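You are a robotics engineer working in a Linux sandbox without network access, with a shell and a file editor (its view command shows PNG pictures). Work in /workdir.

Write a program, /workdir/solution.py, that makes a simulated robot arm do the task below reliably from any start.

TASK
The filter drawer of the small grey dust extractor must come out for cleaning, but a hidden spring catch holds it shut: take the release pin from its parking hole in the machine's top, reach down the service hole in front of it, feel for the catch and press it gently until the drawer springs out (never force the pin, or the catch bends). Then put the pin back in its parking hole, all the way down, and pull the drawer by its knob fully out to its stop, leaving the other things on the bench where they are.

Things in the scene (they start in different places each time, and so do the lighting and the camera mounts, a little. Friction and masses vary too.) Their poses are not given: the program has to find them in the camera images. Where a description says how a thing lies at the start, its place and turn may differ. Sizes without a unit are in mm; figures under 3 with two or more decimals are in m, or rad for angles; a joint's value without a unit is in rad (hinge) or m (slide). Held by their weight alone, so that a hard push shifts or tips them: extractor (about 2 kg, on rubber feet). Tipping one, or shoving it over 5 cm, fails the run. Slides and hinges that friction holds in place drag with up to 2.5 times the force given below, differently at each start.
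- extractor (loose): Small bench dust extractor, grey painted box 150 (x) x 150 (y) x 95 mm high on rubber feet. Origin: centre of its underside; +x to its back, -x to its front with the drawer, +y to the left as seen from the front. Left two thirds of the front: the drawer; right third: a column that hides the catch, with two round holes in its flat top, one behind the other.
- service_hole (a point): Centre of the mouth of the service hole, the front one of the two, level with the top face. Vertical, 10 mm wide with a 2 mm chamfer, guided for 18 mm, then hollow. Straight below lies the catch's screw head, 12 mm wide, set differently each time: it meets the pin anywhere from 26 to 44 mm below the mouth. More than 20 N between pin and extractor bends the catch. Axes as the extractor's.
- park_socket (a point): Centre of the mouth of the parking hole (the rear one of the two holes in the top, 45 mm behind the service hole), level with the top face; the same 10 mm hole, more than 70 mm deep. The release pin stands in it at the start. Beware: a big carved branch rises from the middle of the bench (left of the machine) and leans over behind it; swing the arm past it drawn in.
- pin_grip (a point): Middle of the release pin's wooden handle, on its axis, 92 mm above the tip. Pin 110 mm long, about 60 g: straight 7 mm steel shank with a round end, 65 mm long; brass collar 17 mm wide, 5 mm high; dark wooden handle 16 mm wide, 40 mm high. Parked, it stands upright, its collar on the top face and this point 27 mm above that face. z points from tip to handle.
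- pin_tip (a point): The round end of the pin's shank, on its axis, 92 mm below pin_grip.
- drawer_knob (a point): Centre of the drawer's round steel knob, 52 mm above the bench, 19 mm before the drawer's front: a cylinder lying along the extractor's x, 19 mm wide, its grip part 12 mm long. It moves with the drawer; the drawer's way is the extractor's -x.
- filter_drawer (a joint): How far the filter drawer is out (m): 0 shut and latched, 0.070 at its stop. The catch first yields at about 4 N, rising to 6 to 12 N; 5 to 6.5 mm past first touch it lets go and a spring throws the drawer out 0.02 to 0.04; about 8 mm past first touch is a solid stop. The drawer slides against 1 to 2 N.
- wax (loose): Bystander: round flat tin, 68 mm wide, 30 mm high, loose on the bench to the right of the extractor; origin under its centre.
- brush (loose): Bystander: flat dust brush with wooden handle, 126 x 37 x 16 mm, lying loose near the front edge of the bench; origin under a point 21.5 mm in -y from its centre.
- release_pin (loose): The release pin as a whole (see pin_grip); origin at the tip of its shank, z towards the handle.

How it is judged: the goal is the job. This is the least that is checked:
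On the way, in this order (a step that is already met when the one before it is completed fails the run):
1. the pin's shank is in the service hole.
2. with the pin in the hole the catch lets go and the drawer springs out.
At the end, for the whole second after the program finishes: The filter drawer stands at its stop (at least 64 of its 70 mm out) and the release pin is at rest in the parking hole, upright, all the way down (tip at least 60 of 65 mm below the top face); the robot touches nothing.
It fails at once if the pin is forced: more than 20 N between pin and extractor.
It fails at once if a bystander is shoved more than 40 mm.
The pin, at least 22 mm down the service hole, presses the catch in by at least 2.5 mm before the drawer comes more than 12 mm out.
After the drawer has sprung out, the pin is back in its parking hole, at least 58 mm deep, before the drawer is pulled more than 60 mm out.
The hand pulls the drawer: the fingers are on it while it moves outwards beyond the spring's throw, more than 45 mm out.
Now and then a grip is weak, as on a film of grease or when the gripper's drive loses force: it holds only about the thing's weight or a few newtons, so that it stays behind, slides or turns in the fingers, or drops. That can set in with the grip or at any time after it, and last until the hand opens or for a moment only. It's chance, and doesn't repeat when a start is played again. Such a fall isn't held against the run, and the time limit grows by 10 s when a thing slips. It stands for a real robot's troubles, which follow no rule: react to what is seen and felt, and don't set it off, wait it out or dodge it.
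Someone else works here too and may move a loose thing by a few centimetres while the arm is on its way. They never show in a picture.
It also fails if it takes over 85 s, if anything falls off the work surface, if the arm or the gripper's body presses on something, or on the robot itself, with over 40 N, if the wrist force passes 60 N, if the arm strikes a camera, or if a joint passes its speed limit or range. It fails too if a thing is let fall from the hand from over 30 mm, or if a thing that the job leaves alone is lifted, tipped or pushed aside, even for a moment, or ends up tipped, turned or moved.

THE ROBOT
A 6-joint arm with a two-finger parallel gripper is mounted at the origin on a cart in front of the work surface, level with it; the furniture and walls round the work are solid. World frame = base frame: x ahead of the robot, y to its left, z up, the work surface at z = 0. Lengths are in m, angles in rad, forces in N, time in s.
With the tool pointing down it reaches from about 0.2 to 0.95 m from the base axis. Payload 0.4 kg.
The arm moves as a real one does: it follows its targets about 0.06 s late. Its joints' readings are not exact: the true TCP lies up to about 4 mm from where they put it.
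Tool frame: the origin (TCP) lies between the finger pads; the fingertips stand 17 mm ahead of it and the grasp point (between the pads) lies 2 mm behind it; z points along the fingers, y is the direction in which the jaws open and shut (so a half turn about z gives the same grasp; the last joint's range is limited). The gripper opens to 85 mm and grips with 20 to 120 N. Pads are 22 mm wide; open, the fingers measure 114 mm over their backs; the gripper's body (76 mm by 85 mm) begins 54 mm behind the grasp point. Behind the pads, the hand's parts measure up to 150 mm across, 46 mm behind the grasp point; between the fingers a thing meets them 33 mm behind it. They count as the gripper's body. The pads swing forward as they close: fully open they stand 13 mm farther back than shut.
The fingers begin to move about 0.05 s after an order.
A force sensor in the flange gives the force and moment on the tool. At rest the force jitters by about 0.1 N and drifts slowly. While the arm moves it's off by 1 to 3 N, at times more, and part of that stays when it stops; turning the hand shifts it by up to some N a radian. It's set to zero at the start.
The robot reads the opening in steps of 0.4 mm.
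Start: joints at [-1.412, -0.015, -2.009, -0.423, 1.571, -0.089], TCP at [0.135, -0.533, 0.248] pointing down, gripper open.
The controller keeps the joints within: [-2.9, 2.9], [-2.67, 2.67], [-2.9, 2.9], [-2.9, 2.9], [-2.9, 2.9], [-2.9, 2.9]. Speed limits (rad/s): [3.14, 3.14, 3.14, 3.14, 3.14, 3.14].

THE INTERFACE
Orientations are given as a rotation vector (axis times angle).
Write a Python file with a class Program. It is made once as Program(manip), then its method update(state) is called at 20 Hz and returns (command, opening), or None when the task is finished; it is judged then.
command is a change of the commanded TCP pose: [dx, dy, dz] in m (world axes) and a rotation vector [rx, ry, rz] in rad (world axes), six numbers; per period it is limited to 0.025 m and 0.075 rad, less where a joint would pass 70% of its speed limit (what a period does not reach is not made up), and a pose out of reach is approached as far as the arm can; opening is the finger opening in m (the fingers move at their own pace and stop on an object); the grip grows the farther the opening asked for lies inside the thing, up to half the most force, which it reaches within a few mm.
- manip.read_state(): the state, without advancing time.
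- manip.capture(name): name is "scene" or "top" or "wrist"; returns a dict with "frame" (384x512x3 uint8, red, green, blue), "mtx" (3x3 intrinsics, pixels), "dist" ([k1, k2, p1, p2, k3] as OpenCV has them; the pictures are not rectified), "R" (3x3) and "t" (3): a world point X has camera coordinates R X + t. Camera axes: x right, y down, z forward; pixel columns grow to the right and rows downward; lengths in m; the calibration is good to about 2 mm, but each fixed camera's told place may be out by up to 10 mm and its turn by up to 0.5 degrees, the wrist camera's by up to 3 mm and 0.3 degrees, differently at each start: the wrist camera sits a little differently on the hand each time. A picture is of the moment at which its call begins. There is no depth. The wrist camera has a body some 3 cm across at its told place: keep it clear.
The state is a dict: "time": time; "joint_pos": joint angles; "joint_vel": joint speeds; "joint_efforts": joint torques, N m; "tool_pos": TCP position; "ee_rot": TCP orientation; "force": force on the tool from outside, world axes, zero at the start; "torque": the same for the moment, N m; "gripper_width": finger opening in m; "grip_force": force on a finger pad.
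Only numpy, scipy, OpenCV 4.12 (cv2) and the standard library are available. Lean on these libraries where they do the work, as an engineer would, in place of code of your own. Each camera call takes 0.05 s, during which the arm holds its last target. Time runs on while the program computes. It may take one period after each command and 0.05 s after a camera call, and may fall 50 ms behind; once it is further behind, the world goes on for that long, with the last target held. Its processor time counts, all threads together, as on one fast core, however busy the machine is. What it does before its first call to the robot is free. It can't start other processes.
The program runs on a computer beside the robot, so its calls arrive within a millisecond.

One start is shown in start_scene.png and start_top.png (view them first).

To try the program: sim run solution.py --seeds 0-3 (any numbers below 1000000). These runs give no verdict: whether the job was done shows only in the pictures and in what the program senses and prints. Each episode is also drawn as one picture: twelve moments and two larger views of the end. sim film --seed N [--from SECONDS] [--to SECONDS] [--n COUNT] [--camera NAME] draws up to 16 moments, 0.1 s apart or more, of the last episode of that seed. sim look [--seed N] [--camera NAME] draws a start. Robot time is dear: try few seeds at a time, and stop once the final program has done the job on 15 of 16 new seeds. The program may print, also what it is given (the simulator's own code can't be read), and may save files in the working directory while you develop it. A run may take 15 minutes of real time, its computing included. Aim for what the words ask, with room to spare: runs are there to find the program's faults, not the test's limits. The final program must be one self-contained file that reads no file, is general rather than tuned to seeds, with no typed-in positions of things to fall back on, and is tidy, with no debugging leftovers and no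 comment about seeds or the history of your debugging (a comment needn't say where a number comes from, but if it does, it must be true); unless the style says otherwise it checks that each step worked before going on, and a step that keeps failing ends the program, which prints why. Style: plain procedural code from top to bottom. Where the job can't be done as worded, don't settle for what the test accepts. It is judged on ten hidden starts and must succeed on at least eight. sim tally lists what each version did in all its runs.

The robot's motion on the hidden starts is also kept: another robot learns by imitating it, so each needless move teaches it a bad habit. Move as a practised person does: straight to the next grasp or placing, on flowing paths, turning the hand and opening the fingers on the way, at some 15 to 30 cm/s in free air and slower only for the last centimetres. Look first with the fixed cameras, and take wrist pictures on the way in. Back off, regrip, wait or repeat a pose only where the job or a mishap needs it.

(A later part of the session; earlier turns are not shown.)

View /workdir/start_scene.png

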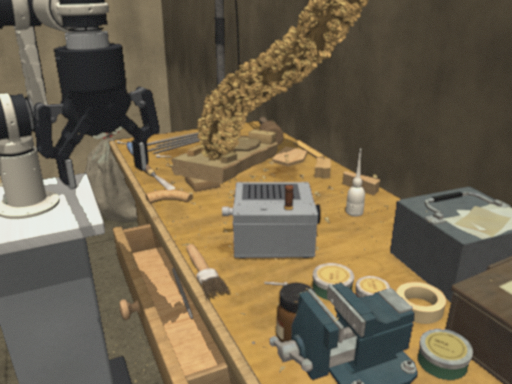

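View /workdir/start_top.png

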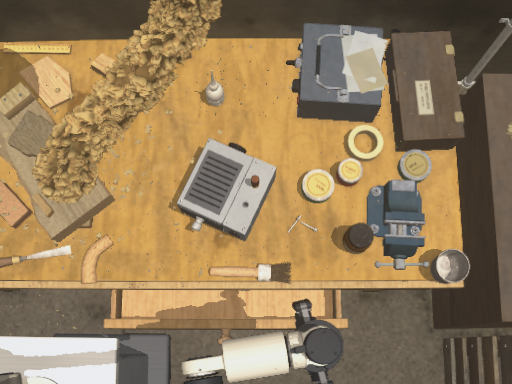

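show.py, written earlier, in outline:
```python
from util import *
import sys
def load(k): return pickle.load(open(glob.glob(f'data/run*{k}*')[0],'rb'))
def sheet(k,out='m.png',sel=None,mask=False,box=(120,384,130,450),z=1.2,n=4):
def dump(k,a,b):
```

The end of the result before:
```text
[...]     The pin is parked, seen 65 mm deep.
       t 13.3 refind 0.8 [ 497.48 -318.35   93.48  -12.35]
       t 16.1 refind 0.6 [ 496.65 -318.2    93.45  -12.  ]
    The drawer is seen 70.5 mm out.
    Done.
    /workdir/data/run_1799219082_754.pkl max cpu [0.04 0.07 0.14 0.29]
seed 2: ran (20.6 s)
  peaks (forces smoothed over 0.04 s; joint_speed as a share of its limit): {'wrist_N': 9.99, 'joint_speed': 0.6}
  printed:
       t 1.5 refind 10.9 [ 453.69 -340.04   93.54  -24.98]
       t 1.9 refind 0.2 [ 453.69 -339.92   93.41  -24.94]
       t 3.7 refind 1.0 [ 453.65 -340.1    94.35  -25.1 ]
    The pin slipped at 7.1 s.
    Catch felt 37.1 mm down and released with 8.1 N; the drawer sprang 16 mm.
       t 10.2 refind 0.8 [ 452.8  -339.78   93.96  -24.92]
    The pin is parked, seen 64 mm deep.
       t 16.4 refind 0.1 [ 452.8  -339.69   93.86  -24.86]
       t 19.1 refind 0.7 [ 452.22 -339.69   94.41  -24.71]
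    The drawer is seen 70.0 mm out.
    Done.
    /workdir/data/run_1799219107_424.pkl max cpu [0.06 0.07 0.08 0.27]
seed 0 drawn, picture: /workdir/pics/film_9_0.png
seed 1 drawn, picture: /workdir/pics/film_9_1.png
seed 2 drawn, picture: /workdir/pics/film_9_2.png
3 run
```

```bash
cd /workdir; python3 -c "
from show import *
plot(['_493','_754','_424']);dump('_424',6,14.5)"
```

View /workdir/m.png

View /workdir/pics/film_9_2.png

```text
6.00 [ 414.9 -377.8  155.3] [ 0.7 -0.7  2.8] d 31.9 F [0.2 0.  0.2] w 15.1 g 26
6.05 [ 414.9 -377.8  154.3] [ 0.7 -0.7  2.8] d 32.9 F [ 0.2 -0.1  0.6] w 15.1 g 26
6.10 [ 414.9 -377.8  153.3] [ 0.7 -0.7  2.8] d 33.9 F [ 0.2 -0.1  0.1] w 15.1 g 26
6.15 [ 414.9 -377.8  152.3] [ 0.7 -0.7  2.8] d 34.9 F [ 0.1 -0.1  0.3] w 15.1 g 26
6.20 [ 414.9 -377.8  151.3] [ 0.7 -0.7  2.8] d 35.9 F [ 0.2 -0.1  0.2] w 15.1 g 26
6.25 [ 414.9 -377.8  150.3] [ 0.7 -0.7  2.8] d 36.9 F [ 0.2 -0.1  0.1] w 15.1 g 26
6.30 [ 414.9 -377.8  149.3] [ 0.7 -0.7  2.7] d 37.9 F [ 0.2 -0.1 -0.1] w 15.1 g 26
6.35 [ 414.9 -377.8  148.3] [ 0.7 -0.7  2.7] d 38.9 F [ 0.2 -0.1  0.2] w 15.1 g 26
6.40 [ 414.9 -377.8  147.3] [ 0.7 -0.7  2.8] d 39.9 F [0.1 0.  1.2] w 15.1 g 26
6.45 [ 415.2 -378.2  146.9] [ 1.  -1.   2.9] d 40.3 F [-0.8  0.5  3.7] w 15.1 g 26
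6.50 [ 415.1 -378.3  146.2] [ 0.9 -1.2  2.7] d 41.0 F [-0.6  0.5  2.6] w 15.1 g 26
6.55 [ 414.9 -378.6  145.6] [ 0.7 -1.4  2.5] d 41.6 F [-0.3  0.4  3. ] w 15.1 g 26
6.60 [ 414.7 -378.8  145.1] [ 0.5 -1.7  2.6] d 42.1 F [-0.2  0.3  2.9] w 15.4 g 26
6.65 [ 414.5 -379.   144.6] [ 0.3 -1.9  2.6] d 42.6 F [-0.1  0.2  2.9] w 15.4 g 26
6.70 [ 414.4 -379.1  144. ] [ 0.2 -2.   2.5] d 43.1 F [0.1 0.1 2.9] w 15.4 g 26
6.75 [ 414.4 -379.1  143.5] [ 0.2 -2.   2.5] d 43.7 F [ 0.2 -0.1  3. ] w 15.4 g 26
6.80 [ 414.4 -379.1  142.9] [ 0.1 -2.   2.4] d 44.3 F [ 0.3 -0.2  2.8] w 15.4 g 26
6.85 [ 414.4 -379.   142.3] [ 0.2 -1.8  2.3] d 44.9 F [ 0.4 -0.2  3.5] w 15.4 g 26
6.90 [ 414.5 -378.8  141.7] [ 0.3 -1.6  2.2] d 45.4 F [ 0.4 -0.3  3.1] w 15.4 g 26
6.95 [ 414.7 -378.5  141.1] [ 0.5 -1.4  2.1] d 46.1 F [ 0.4 -0.2  3.1] w 15.4 g 26
7.00 [ 414.8 -378.3  140.6] [ 0.6 -1.2  1.6] d 46.6 F [ 0.3 -0.2  3.4] w 15.4 g 26
7.05 [ 414.9 -378.   140. ] [ 0.7 -0.9  0.9] d 47.2 F [ 0.5 -0.3  2.8] w 15.4 g 25
7.10 [ 415.  -377.7  139.6] [ 0.8 -0.5  1.6] d 37.7 F [ 0.4 -0.2  2.5] w 15.4 g 25
7.25 [ 415.1 -377.7  139.6] [0. 0. 0.] d 37.8 F [0.1 0.1 3.1] w 15.4 g 25
7.30 [ 415.  -377.7  139.1] [-0.  -0.  -1.5] d 38.3 F [ 0.5 -0.2  2.6] w 15.4 g 25
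7.40 [ 415.1 -377.4  138.9] [-0.   0.3 -2.7] d 38.5 F [ 0.6 -0.4  2.9] w 15.4 g 25
7.45 [ 415.  -376.9  138.6] [-0.1  0.7 -4. ] d 38.8 F [ 0.6 -0.3  2.3] w 15.4 g 26
7.50 [ 414.8 -376.7  138.8] [-0.3  0.9 -3.8] d 38.6 F [ 0.6 -0.5  0.9] w 15.4 g 25
7.60 [ 414.4 -377.   139.6] [-0.7  0.7 -3. ] d 37.7 F [ 0.4 -0.2  0.4] w 15.4 g 25
7.65 [ 414.5 -377.1  140. ] [-0.6  0.5 -2.5] d 37.3 F [ 0.3 -0.1  0.3] w 21.2 g 0
7.70 [ 414.7 -377.4  140.6] [-0.2  0.1 -3.4] d 45.7 F [ 0.   0.  -0.3] w 28.7 g 0
7.75 [ 414.8 -377.5  141.3] [ 0.3 -0.5 -6.8] d 45.0 F [-0.   0.  -0.8] w 32.0 g 0
7.80 [ 414.5 -377.3  142.9] [ 0.2 -0.4 -6.7] d 43.4 F [ 0.  -0.  -0.9] w 32.0 g 0
7.85 [ 414.3 -377.3  146.4] [-0.  -0.4 -3.2] d 39.9 F [-0.1  0.1  0. ] w 32.0 g 0
7.90 [ 414.6 -378.1  149.6] [ 0.3 -1.2  0. ] d 36.7 F [-0.  -0.   0.8] w 32.0 g 0
7.95 [ 414.9 -378.2  150.7] [ 0.5 -1.3  1.1] d 35.7 F [ 0.  -0.   0.8] w 26.2 g 0
8.00 [ 414.8 -377.9  150.5] [ 0.5 -1.   0.9] d 35.8 F [-0.1  0.   0.1] w 18.7 g 0
8.05 [ 414.9 -378.   150.7] [ 0.5 -1.1  2.1] d 36.7 F [-0.  -0.   0.4] w 14.4 g 58
8.15 [ 414.8 -378.   150.6] [ 0.5 -1.1  3. ] d 36.8 F [-0.  -0.2  0.5] w 14.4 g 58
8.20 [ 414.9 -378.   150.6] [ 0.6 -1.1  4.1] d 36.8 F [-0.3  0.   0.3] w 14.4 g 58
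8.25 [ 415.2 -378.3  150.6] [ 0.9 -1.4  5. ] d 36.8 F [-1.1  0.6  0.9] w 14.4 g 59
8.30 [ 415.4 -378.6  150.3] [ 1.4 -1.9  5.2] d 37.1 F [-3.1  2.3  3.6] w 14.4 g 59
8.35 [ 415.5 -378.8  149.7] [ 1.7 -2.2  5.2] d 37.7 F [-3.6  2.7  4.5] w 14.4 g 59
8.40 [ 415.5 -378.7  149.1] [ 1.9 -2.3  5. ] d 38.3 F [-3.3  2.3  4.6] w 14.4 g 59
8.45 [ 415.4 -378.6  148.5] [ 2.  -2.2  4.9] d 38.9 F [-2.9  1.8  4.5] w 14.4 g 59
8.50 [ 415.4 -378.5  148.1] [ 2.1 -2.2  5. ] d 39.3 F [-2.8  1.7  4.8] w 14.4 g 59
8.55 [ 415.3 -378.5  147.7] [ 2.2 -2.3  5.1] d 39.7 F [-2.6  1.6  4.9] w 14.4 g 59
8.60 [ 415.3 -378.4  147.3] [ 2.3 -2.3  5.3] d 40.1 F [-2.6  1.6  5.2] w 14.4 g 59
8.65 [ 415.3 -378.4  147. ] [ 2.5 -2.3  5.4] d 40.4 F [-2.5  1.4  5.7] w 14.4 g 59
8.70 [ 415.2 -378.4  146.6] [ 2.6 -2.4  5.5] d 40.8 F [-2.4  1.4  5.8] w 14.4 g 59
8.75 [ 415.2 -378.3  146.3] [ 2.7 -2.4  5.7] d 41.1 F [-2.4  1.4  5.6] w 14.4 g 59
8.80 [ 415.2 -378.3  145.9] [ 2.8 -2.4  5.8] d 41.5 F [-2.4  1.4  6.2] w 14.4 g 59
8.85 [ 415.2 -378.3  145.6] [ 2.9 -2.5  6. ] d 41.8 F [-2.3  1.3  6.7] w 14.4 g 59
8.90 [ 415.1 -378.2  145.2] [ 3.  -2.5  6.1] d 42.2 F [-2.2  1.3  6.3] w 14.4 g 59
8.95 [ 415.1 -378.2  144.8] [ 3.1 -2.5  6.2] d 42.6 F [-2.1  1.1  6.2] w 14.4 g 59
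9.00 [ 415.1 -378.2  144.4] [ 3.1 -2.5  5.8] d 43.0 F [-2.1  1.3  6.9] w 14.4 g 59
9.05 [ 415.  -378.2  144.1] [ 3.  -2.5  5.5] d 43.3 F [-1.9  1.1  6.9] w 14.4 g 59
9.10 [ 415.  -378.2  144. ] [ 3.2 -2.5  5.9] d 43.4 F [-2.1  1.3  7.1] w 14.4 g 59
9.20 [ 415.  -378.2  144. ] [ 3.3 -2.6  6.4] d 43.4 F [-2.4  1.5  7.3] w 14.4 g 59
9.25 [ 415.  -378.2  143.7] [ 3.4 -2.7  6.6] d 43.7 F [-2.1  1.4  7.1] w 14.4 g 59
9.30 [ 415.  -378.2  143.3] [ 3.4 -2.6  6.2] d 44.1 F [-2.1  1.3  7.4] w 14.4 g 59
9.35 [ 414.9 -378.1  143. ] [ 3.3 -2.6  5.9] d 44.4 F [-1.8  1.2  7.7] w 14.4 g 59
9.40 [ 414.9 -378.1  142.9] [ 3.3 -2.6  5.6] d 44.5 F [-2.1  1.4  8.1] w 14.4 g 59
9.50 [ 414.9 -378.1  142.9] [ 3.3 -2.6  4.4] d 44.5 F [-2.1  1.4  7.9] w 14.4 g 59
9.55 [ 414.9 -378.1  142.9] [ 3.3 -2.6  1.6] d 44.5 F [-2.   1.4  8.1] w 14.4 g 59
9.60 [ 414.8 -377.9  143.1] [ 3.2 -2.4 -2.9] d 44.3 F [-0.4 -0.1  6.5] w 14.4 g 59
9.65 [ 414.4 -377.4  144.6] [ 2.8 -1.9 -7.6] d 42.8 F [ 1.1 -1.4  5.8] w 14.4 g 59
9.70 [ 414. -377.  148.] [  2.4  -1.4 -11.6] d 39.4 F [ 1.4 -1.9  3.1] w 14.4 g 59
9.75 [ 413.4 -376.5  152.7] [  1.8  -1.  -15.1] d 34.7 F [ 3.5 -4.6 -2.8] w 14.4 g 58
9.80 [ 413.1 -376.1  158.8] [  1.5  -0.6 -17.1] d 28.6 F [ 3.5 -4.2 -3.1] w 14.4 g 58
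9.85 [ 413.1 -376.   166.4] [  1.5  -0.5 -16.9] d 21.0 F [ 3.5 -3.7 -2.6] w 14.4 g 59
9.90 [ 413.1 -375.9  174.3] [  1.5  -0.4 -15.2] d 13.1 F [ 2.8 -2.9 -1.9] w 14.4 g 59
9.95 [ 413.1 -375.9  181.7] [  1.5  -0.4 -12.5] d 5.7 F [ 2.2 -2.4 -1.3] w 14.4 g 59
10.00 [ 412.9 -375.8  187.9] [ 1.3 -0.3 -9.1] d -0.5 F [ 0.4 -0.4  0.8] w 14.4 g 59
10.05 [ 412.5 -375.3  192.1] [ 0.9  0.2 -6.2] d -4.6 F [-0.  -0.1 -0.3] w 14.4 g 59
10.10 [ 412.4 -375.   195. ] [ 0.8  0.5 -3.5] d -7.5 F [ 0.  -0.  -1.3] w 14.4 g 59
10.15 [ 412.5 -374.9  196.7] [ 0.8  0.7 -1.9] d -9.6 F [0.1 0.  0. ] w 14.4 g 59
10.25 [ 412.6 -374.6  197.3] [ 0.   1.4 -1.5] d -10.3 F [-0.   0.1 -0.5] w 14.4 g 59
10.30 [ 412.8 -374.7  197.5] [-1.8  2.2 -1.3] d -10.5 F [ 0.1  0.1 -0.8] w 14.4 g 59
10.35 [ 413.4 -375.4  198.6] [-4.3  3.1 -0.2] d -11.6 F [-0.2  0.2 -0.5] w 14.4 g 59
10.40 [ 415.3 -377.1  200. ] [-6.8  3.6  1.1] d -13.0 F [-0.1  0.1  0.3] w 14.4 g 59
10.45 [ 418.  -379.3  200.6] [-9.2  3.9  1.9] d -13.6 F [-0.   0.1  0.1] w 14.4 g 59
10.50 [ 421.7 -382.1  200.8] [-11.1   3.8   2.1] d -13.7 F [-0.1  0.1  0.4] w 14.4 g 59
10.55 [ 426.5 -385.   200.6] [-12.    3.6   2.1] d -13.6 F [-0.1  0.1 -0.1] w 14.4 g 59
10.60 [ 432.1 -387.6  200.4] [-11.5   3.6   2. ] d -13.3 F [0.  0.1 0.1] w 14.4 g 59
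10.65 [ 437.8 -390.3  200.1] [-10.2   3.    1.9] d -13.1 F [-0.   0.1 -0.1] w 14.4 g 59
10.70 [ 443.  -392.8  199.9] [-8.1  2.1  1.8] d -12.9 F [0.1 0.  0.1] w 14.4 g 59
10.75 [ 447.5 -394.8  199.6] [-5.6  1.1  1.6] d -12.6 F [ 0.1  0.  -0.1] w 14.4 g 59
10.80 [ 451.1 -396.1  199.4] [-2.9  0.2  1.3] d -12.4 F [ 0.2 -0.   0.8] w 14.4 g 59
10.85 [ 453.5 -396.6  199.1] [-0.6 -0.3  1.1] d -12.1 F [ 0.1 -0.1  0.1] w 14.4 g 59
10.90 [ 454.9 -396.5  199. ] [ 0.8 -0.2  2. ] d -12.0 F [-0.1  0.   0. ] w 14.4 g 59
11.00 [ 456.4 -395.3  198.7] [2.4 1.  2.7] d -11.7 F [ 0.4  0.6 -0.2] w 14.4 g 59
11.05 [ 455.8 -395.9  198.1] [1.7 0.5 3.1] d -11.1 F [-0.1  0.2 -0.3] w 14.4 g 59
11.10 [ 455.6 -396.6  197.7] [ 1.5 -0.3  3.6] d -10.6 F [-0.2  0.1 -0.2] w 14.4 g 59
11.15 [ 455.9 -397.2  197.4] [ 1.8 -0.8  4.4] d -10.4 F [-0.1  0.1 -0.6] w 14.4 g 59
11.20 [ 456.  -397.6  196.9] [ 2.  -1.3  4.8] d -9.8 F [-0.1  0.1  0.5] w 14.4 g 59
11.25 [ 455.9 -397.7  195.8] [ 1.9 -1.4  4.8] d -8.8 F [-0.1  0.2 -0.1] w 14.4 g 59
11.30 [ 455.7 -397.6  194.4] [ 1.6 -1.3  4.4] d -7.4 F [-0.2  0.   0.3] w 14.4 g 59
11.35 [ 455.5 -397.4  193. ] [ 1.4 -1.1  4. ] d -6.0 F [-0.1  0.1 -0.4] w 14.4 g 59
11.40 [ 455.4 -397.3  191.7] [ 1.3 -1.   3.7] d -4.7 F [-0.1  0.2  0. ] w 14.4 g 59
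11.45 [ 455.2 -397.3  190.5] [ 1.1 -0.9  3.4] d -3.4 F [-0.1  0.1 -0.2] w 14.4 g 59
11.50 [ 455.1 -397.2  189.3] [ 1.  -0.9  3.2] d -2.2 F [-0.1  0.1 -0.3] w 14.4 g 59
11.55 [ 455.  -397.2  188.1] [ 0.9 -0.8  3.1] d -1.1 F [-0.1  0.2 -0. ] w 14.4 g 59
11.60 [ 454.9 -397.1  187. ] [ 0.8 -0.8  3. ] d -0.0 F [-0.2  0.2 -0.3] w 14.4 g 59
11.65 [ 455.1 -396.8  185.9] [ 1.  -0.5  2.9] d 1.1 F [-0.1  0.2 -0.1] w 14.4 g 59
11.70 [ 455.2 -396.7  184.9] [ 1.1 -0.4  2.9] d 2.1 F [-0.1  0.2 -0.1] w 14.4 g 59
11.75 [ 455.1 -396.7  183.9] [ 1.  -0.4  2.8] d 3.2 F [-0.1  0.2  0.2] w 14.4 g 59
11.80 [ 455.  -396.8  182.8] [ 0.9 -0.5  2.8] d 4.2 F [-0.2  0.2  0.5] w 14.4 g 59
11.85 [ 455.  -396.8  181.8] [ 0.9 -0.4  2.8] d 5.2 F [-0.2  0.2  0.2] w 14.4 g 59
11.90 [ 455.  -396.8  180.8] [ 0.9 -0.4  2.8] d 6.2 F [-0.1  0.2  0.4] w 14.4 g 59
11.95 [ 455.  -396.8  179.8] [ 0.9 -0.4  2.8] d 7.2 F [-0.2  0.2  0.7] w 14.4 g 59
12.00 [ 455.  -396.8  178.8] [ 0.9 -0.4  2.8] d 8.2 F [-0.2  0.3  0.2] w 14.4 g 59
12.05 [ 455.  -396.8  177.8] [ 0.9 -0.4  2.7] d 9.3 F [-0.1  0.2 -0.2] w 14.4 g 59
12.10 [ 455.  -396.8  176.8] [ 0.9 -0.4  2.7] d 10.3 F [-0.1  0.2 -0.5] w 14.4 g 59
12.15 [ 455.  -396.8  175.8] [ 0.9 -0.5  2.7] d 11.3 F [-0.1  0.2 -0.2] w 14.4 g 59
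12.20 [ 454.9 -396.8  174.8] [ 0.9 -0.5  2.7] d 12.3 F [-0.1  0.3 -0.1] w 14.4 g 59
12.25 [ 455.  -396.8  173.8] [ 0.9 -0.4  2.7] d 13.3 F [-0.1  0.3 -0.3] w 14.4 g 59
12.30 [ 455.  -396.7  172.8] [ 0.9 -0.4  2.7] d 14.3 F [-0.2  0.2  0.1] w 14.4 g 59
12.35 [ 455.1 -396.6  171.8] [ 1.  -0.3  2.7] d 15.3 F [-0.2  0.2  0. ] w 14.4 g 59
12.40 [ 455.1 -396.6  170.8] [ 1.1 -0.3  2.8] d 16.2 F [-0.2  0.2  0.2] w 14.4 g 59
12.45 [ 455.2 -396.6  169.8] [ 1.1 -0.2  2.8] d 17.2 F [-0.1  0.1 -0.1] w 14.4 g 59
12.50 [ 455.1 -396.6  168.8] [ 1.  -0.3  2.8] d 18.2 F [-0.1  0.2 -0.6] w 14.4 g 59
12.55 [ 455.  -396.7  167.8] [ 0.9 -0.4  2.7] d 19.3 F [-0.1  0.2 -0.4] w 14.4 g 59
12.60 [ 455.  -396.8  166.8] [ 0.9 -0.4  2.7] d 20.3 F [-0.1  0.3 -0.7] w 14.4 g 59
12.65 [ 454.9 -396.8  165.8] [ 0.8 -0.5  2.7] d 21.3 F [-0.1  0.4  0.2] w 14.4 g 59
12.70 [ 454.9 -396.8  164.8] [ 0.8 -0.5  2.7] d 22.3 F [-0.   0.4  0.6] w 14.4 g 59
12.75 [ 454.9 -396.9  163.8] [ 0.8 -0.5  2.7] d 23.3 F [ 0.   0.4 -0.1] w 14.4 g 59
12.80 [ 454.8 -396.9  162.8] [ 0.8 -0.6  2.8] d 24.2 F [ 0.   0.4 -0.2] w 14.4 g 59
12.85 [ 454.8 -396.9  161.8] [ 0.7 -0.6  2.8] d 25.2 F [0.  0.5 0.7] w 14.4 g 59
12.90 [ 454.8 -397.   160.8] [ 0.7 -0.6  2.8] d 26.2 F [ 0.   0.4 -0.2] w 14.4 g 59
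12.95 [ 454.8 -397.   159.8] [ 0.7 -0.6  2.8] d 27.2 F [0.  0.4 0. ] w 14.4 g 59
13.00 [ 454.8 -397.   158.8] [ 0.7 -0.7  2.8] d 28.2 F [ 0.   0.5 -0.2] w 14.4 g 59
13.05 [ 454.8 -397.   157.8] [ 0.7 -0.7  2.8] d 29.2 F [ 0.   0.3 -0.3] w 14.4 g 59
13.10 [ 454.8 -397.   156.8] [ 0.7 -0.7  2.8] d 30.2 F [0.1 0.4 0.2] w 14.4 g 59
13.15 [ 454.7 -397.   155.8] [ 0.7 -0.7  2.8] d 31.2 F [0.1 0.4 0.2] w 14.4 g 59
13.20 [ 454.7 -397.   154.8] [ 0.6 -0.7  2.8] d 32.2 F [ 0.2  0.4 -0.3] w 14.4 g 59
13.25 [ 454.7 -397.1  153.8] [ 0.6 -0.7  2.8] d 33.2 F [0.  0.4 0.6] w 14.4 g 59
13.30 [ 454.7 -397.1  152.8] [ 0.6 -0.7  2.8] d 34.2 F [0.1 0.4 0.3] w 14.4 g 59
13.35 [ 454.7 -397.1  151.8] [ 0.6 -0.7  2.8] d 35.2 F [ 0.1  0.3 -0.7] w 14.4 g 59
13.40 [ 454.7 -397.1  150.8] [ 0.6 -0.8  2.8] d 36.2 F [0.1 0.3 0.3] w 14.4 g 59
13.45 [ 454.7 -397.1  149.8] [ 0.6 -0.8  2.8] d 37.2 F [ 0.1  0.4 -0.1] w 14.4 g 59
13.50 [ 454.7 -397.1  148.8] [ 0.6 -0.8  2.8] d 38.2 F [0.1 0.3 0.1] w 14.4 g 59
13.55 [ 454.7 -397.1  147.8] [ 0.6 -0.8  2.8] d 39.2 F [ 0.   0.3 -0.3] w 14.4 g 59
13.60 [ 454.7 -397.1  146.8] [ 0.6 -0.8  2.7] d 40.3 F [-0.   0.2 -0.2] w 14.4 g 59
13.65 [ 454.7 -397.1  145.8] [ 0.6 -0.8  2.7] d 41.3 F [ 0.   0.2 -0. ] w 14.4 g 59
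13.70 [ 454.6 -397.1  144.8] [ 0.6 -0.8  2.7] d 42.3 F [ 0.   0.2 -0.5] w 14.4 g 59
13.75 [ 454.6 -397.1  143.8] [ 0.6 -0.8  2.7] d 43.3 F [ 0.   0.2 -0.4] w 14.4 g 59
13.80 [ 454.6 -397.1  142.8] [ 0.6 -0.8  2.7] d 44.3 F [ 0.   0.2 -0.4] w 14.4 g 59
13.85 [ 454.6 -397.1  141.8] [ 0.5 -0.8  2.7] d 45.3 F [-0.1  0.2 -0.2] w 14.4 g 59
13.90 [ 454.6 -397.1  140.7] [ 0.5 -0.8  2.7] d 46.3 F [-0.   0.1 -0. ] w 14.4 g 59
13.95 [ 454.6 -397.1  139.7] [ 0.5 -0.8  2.7] d 47.3 F [-0.   0.1 -0.3] w 14.4 g 59
14.00 [ 454.6 -397.1  138.7] [ 0.5 -0.8  2.7] d 48.3 F [-0.   0.2 -0.6] w 14.4 g 59
14.05 [ 454.6 -397.1  137.7] [ 0.5 -0.8  2.7] d 49.3 F [-0.   0.1 -0.1] w 14.4 g 59
14.10 [ 454.6 -397.1  136.7] [ 0.5 -0.8  2.7] d 50.3 F [-0.   0.1 -0. ] w 14.4 g 59
14.15 [ 454.6 -397.1  135.7] [ 0.5 -0.8  2.7] d 51.3 F [-0.1  0.1  0.1] w 14.4 g 59
14.20 [ 454.6 -397.1  134.7] [ 0.5 -0.8  2.7] d 52.3 F [-0.2  0.1 -0.1] w 14.4 g 59
14.25 [ 454.6 -397.1  133.8] [ 0.5 -0.8  2.7] d 53.3 F [-0.1  0.2 -0.3] w 14.4 g 59
14.30 [ 454.6 -397.1  132.8] [ 0.5 -0.8  2.7] d 54.3 F [-0.2  0.1  0.1] w 14.4 g 59
14.35 [ 454.6 -397.2  131.8] [ 0.5 -0.8  2.7] d 55.3 F [-0.1  0.1 -0.2] w 14.4 g 59
14.40 [ 454.6 -397.2  130.8] [ 0.5 -0.8  2.7] d 56.3 F [-0.2  0.1 -0. ] w 14.4 g 59
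14.45 [ 454.6 -397.2  129.8] [ 0.5 -0.9  2.7] d 57.3 F [-0.2  0.1 -0.2] w 14.4 g 59
14.50 [ 454.6 -397.2  128.8] [ 0.5 -0.9  2.7] d 58.3 F [-0.2  0.1 -0.3] w 14.4 g 59
```

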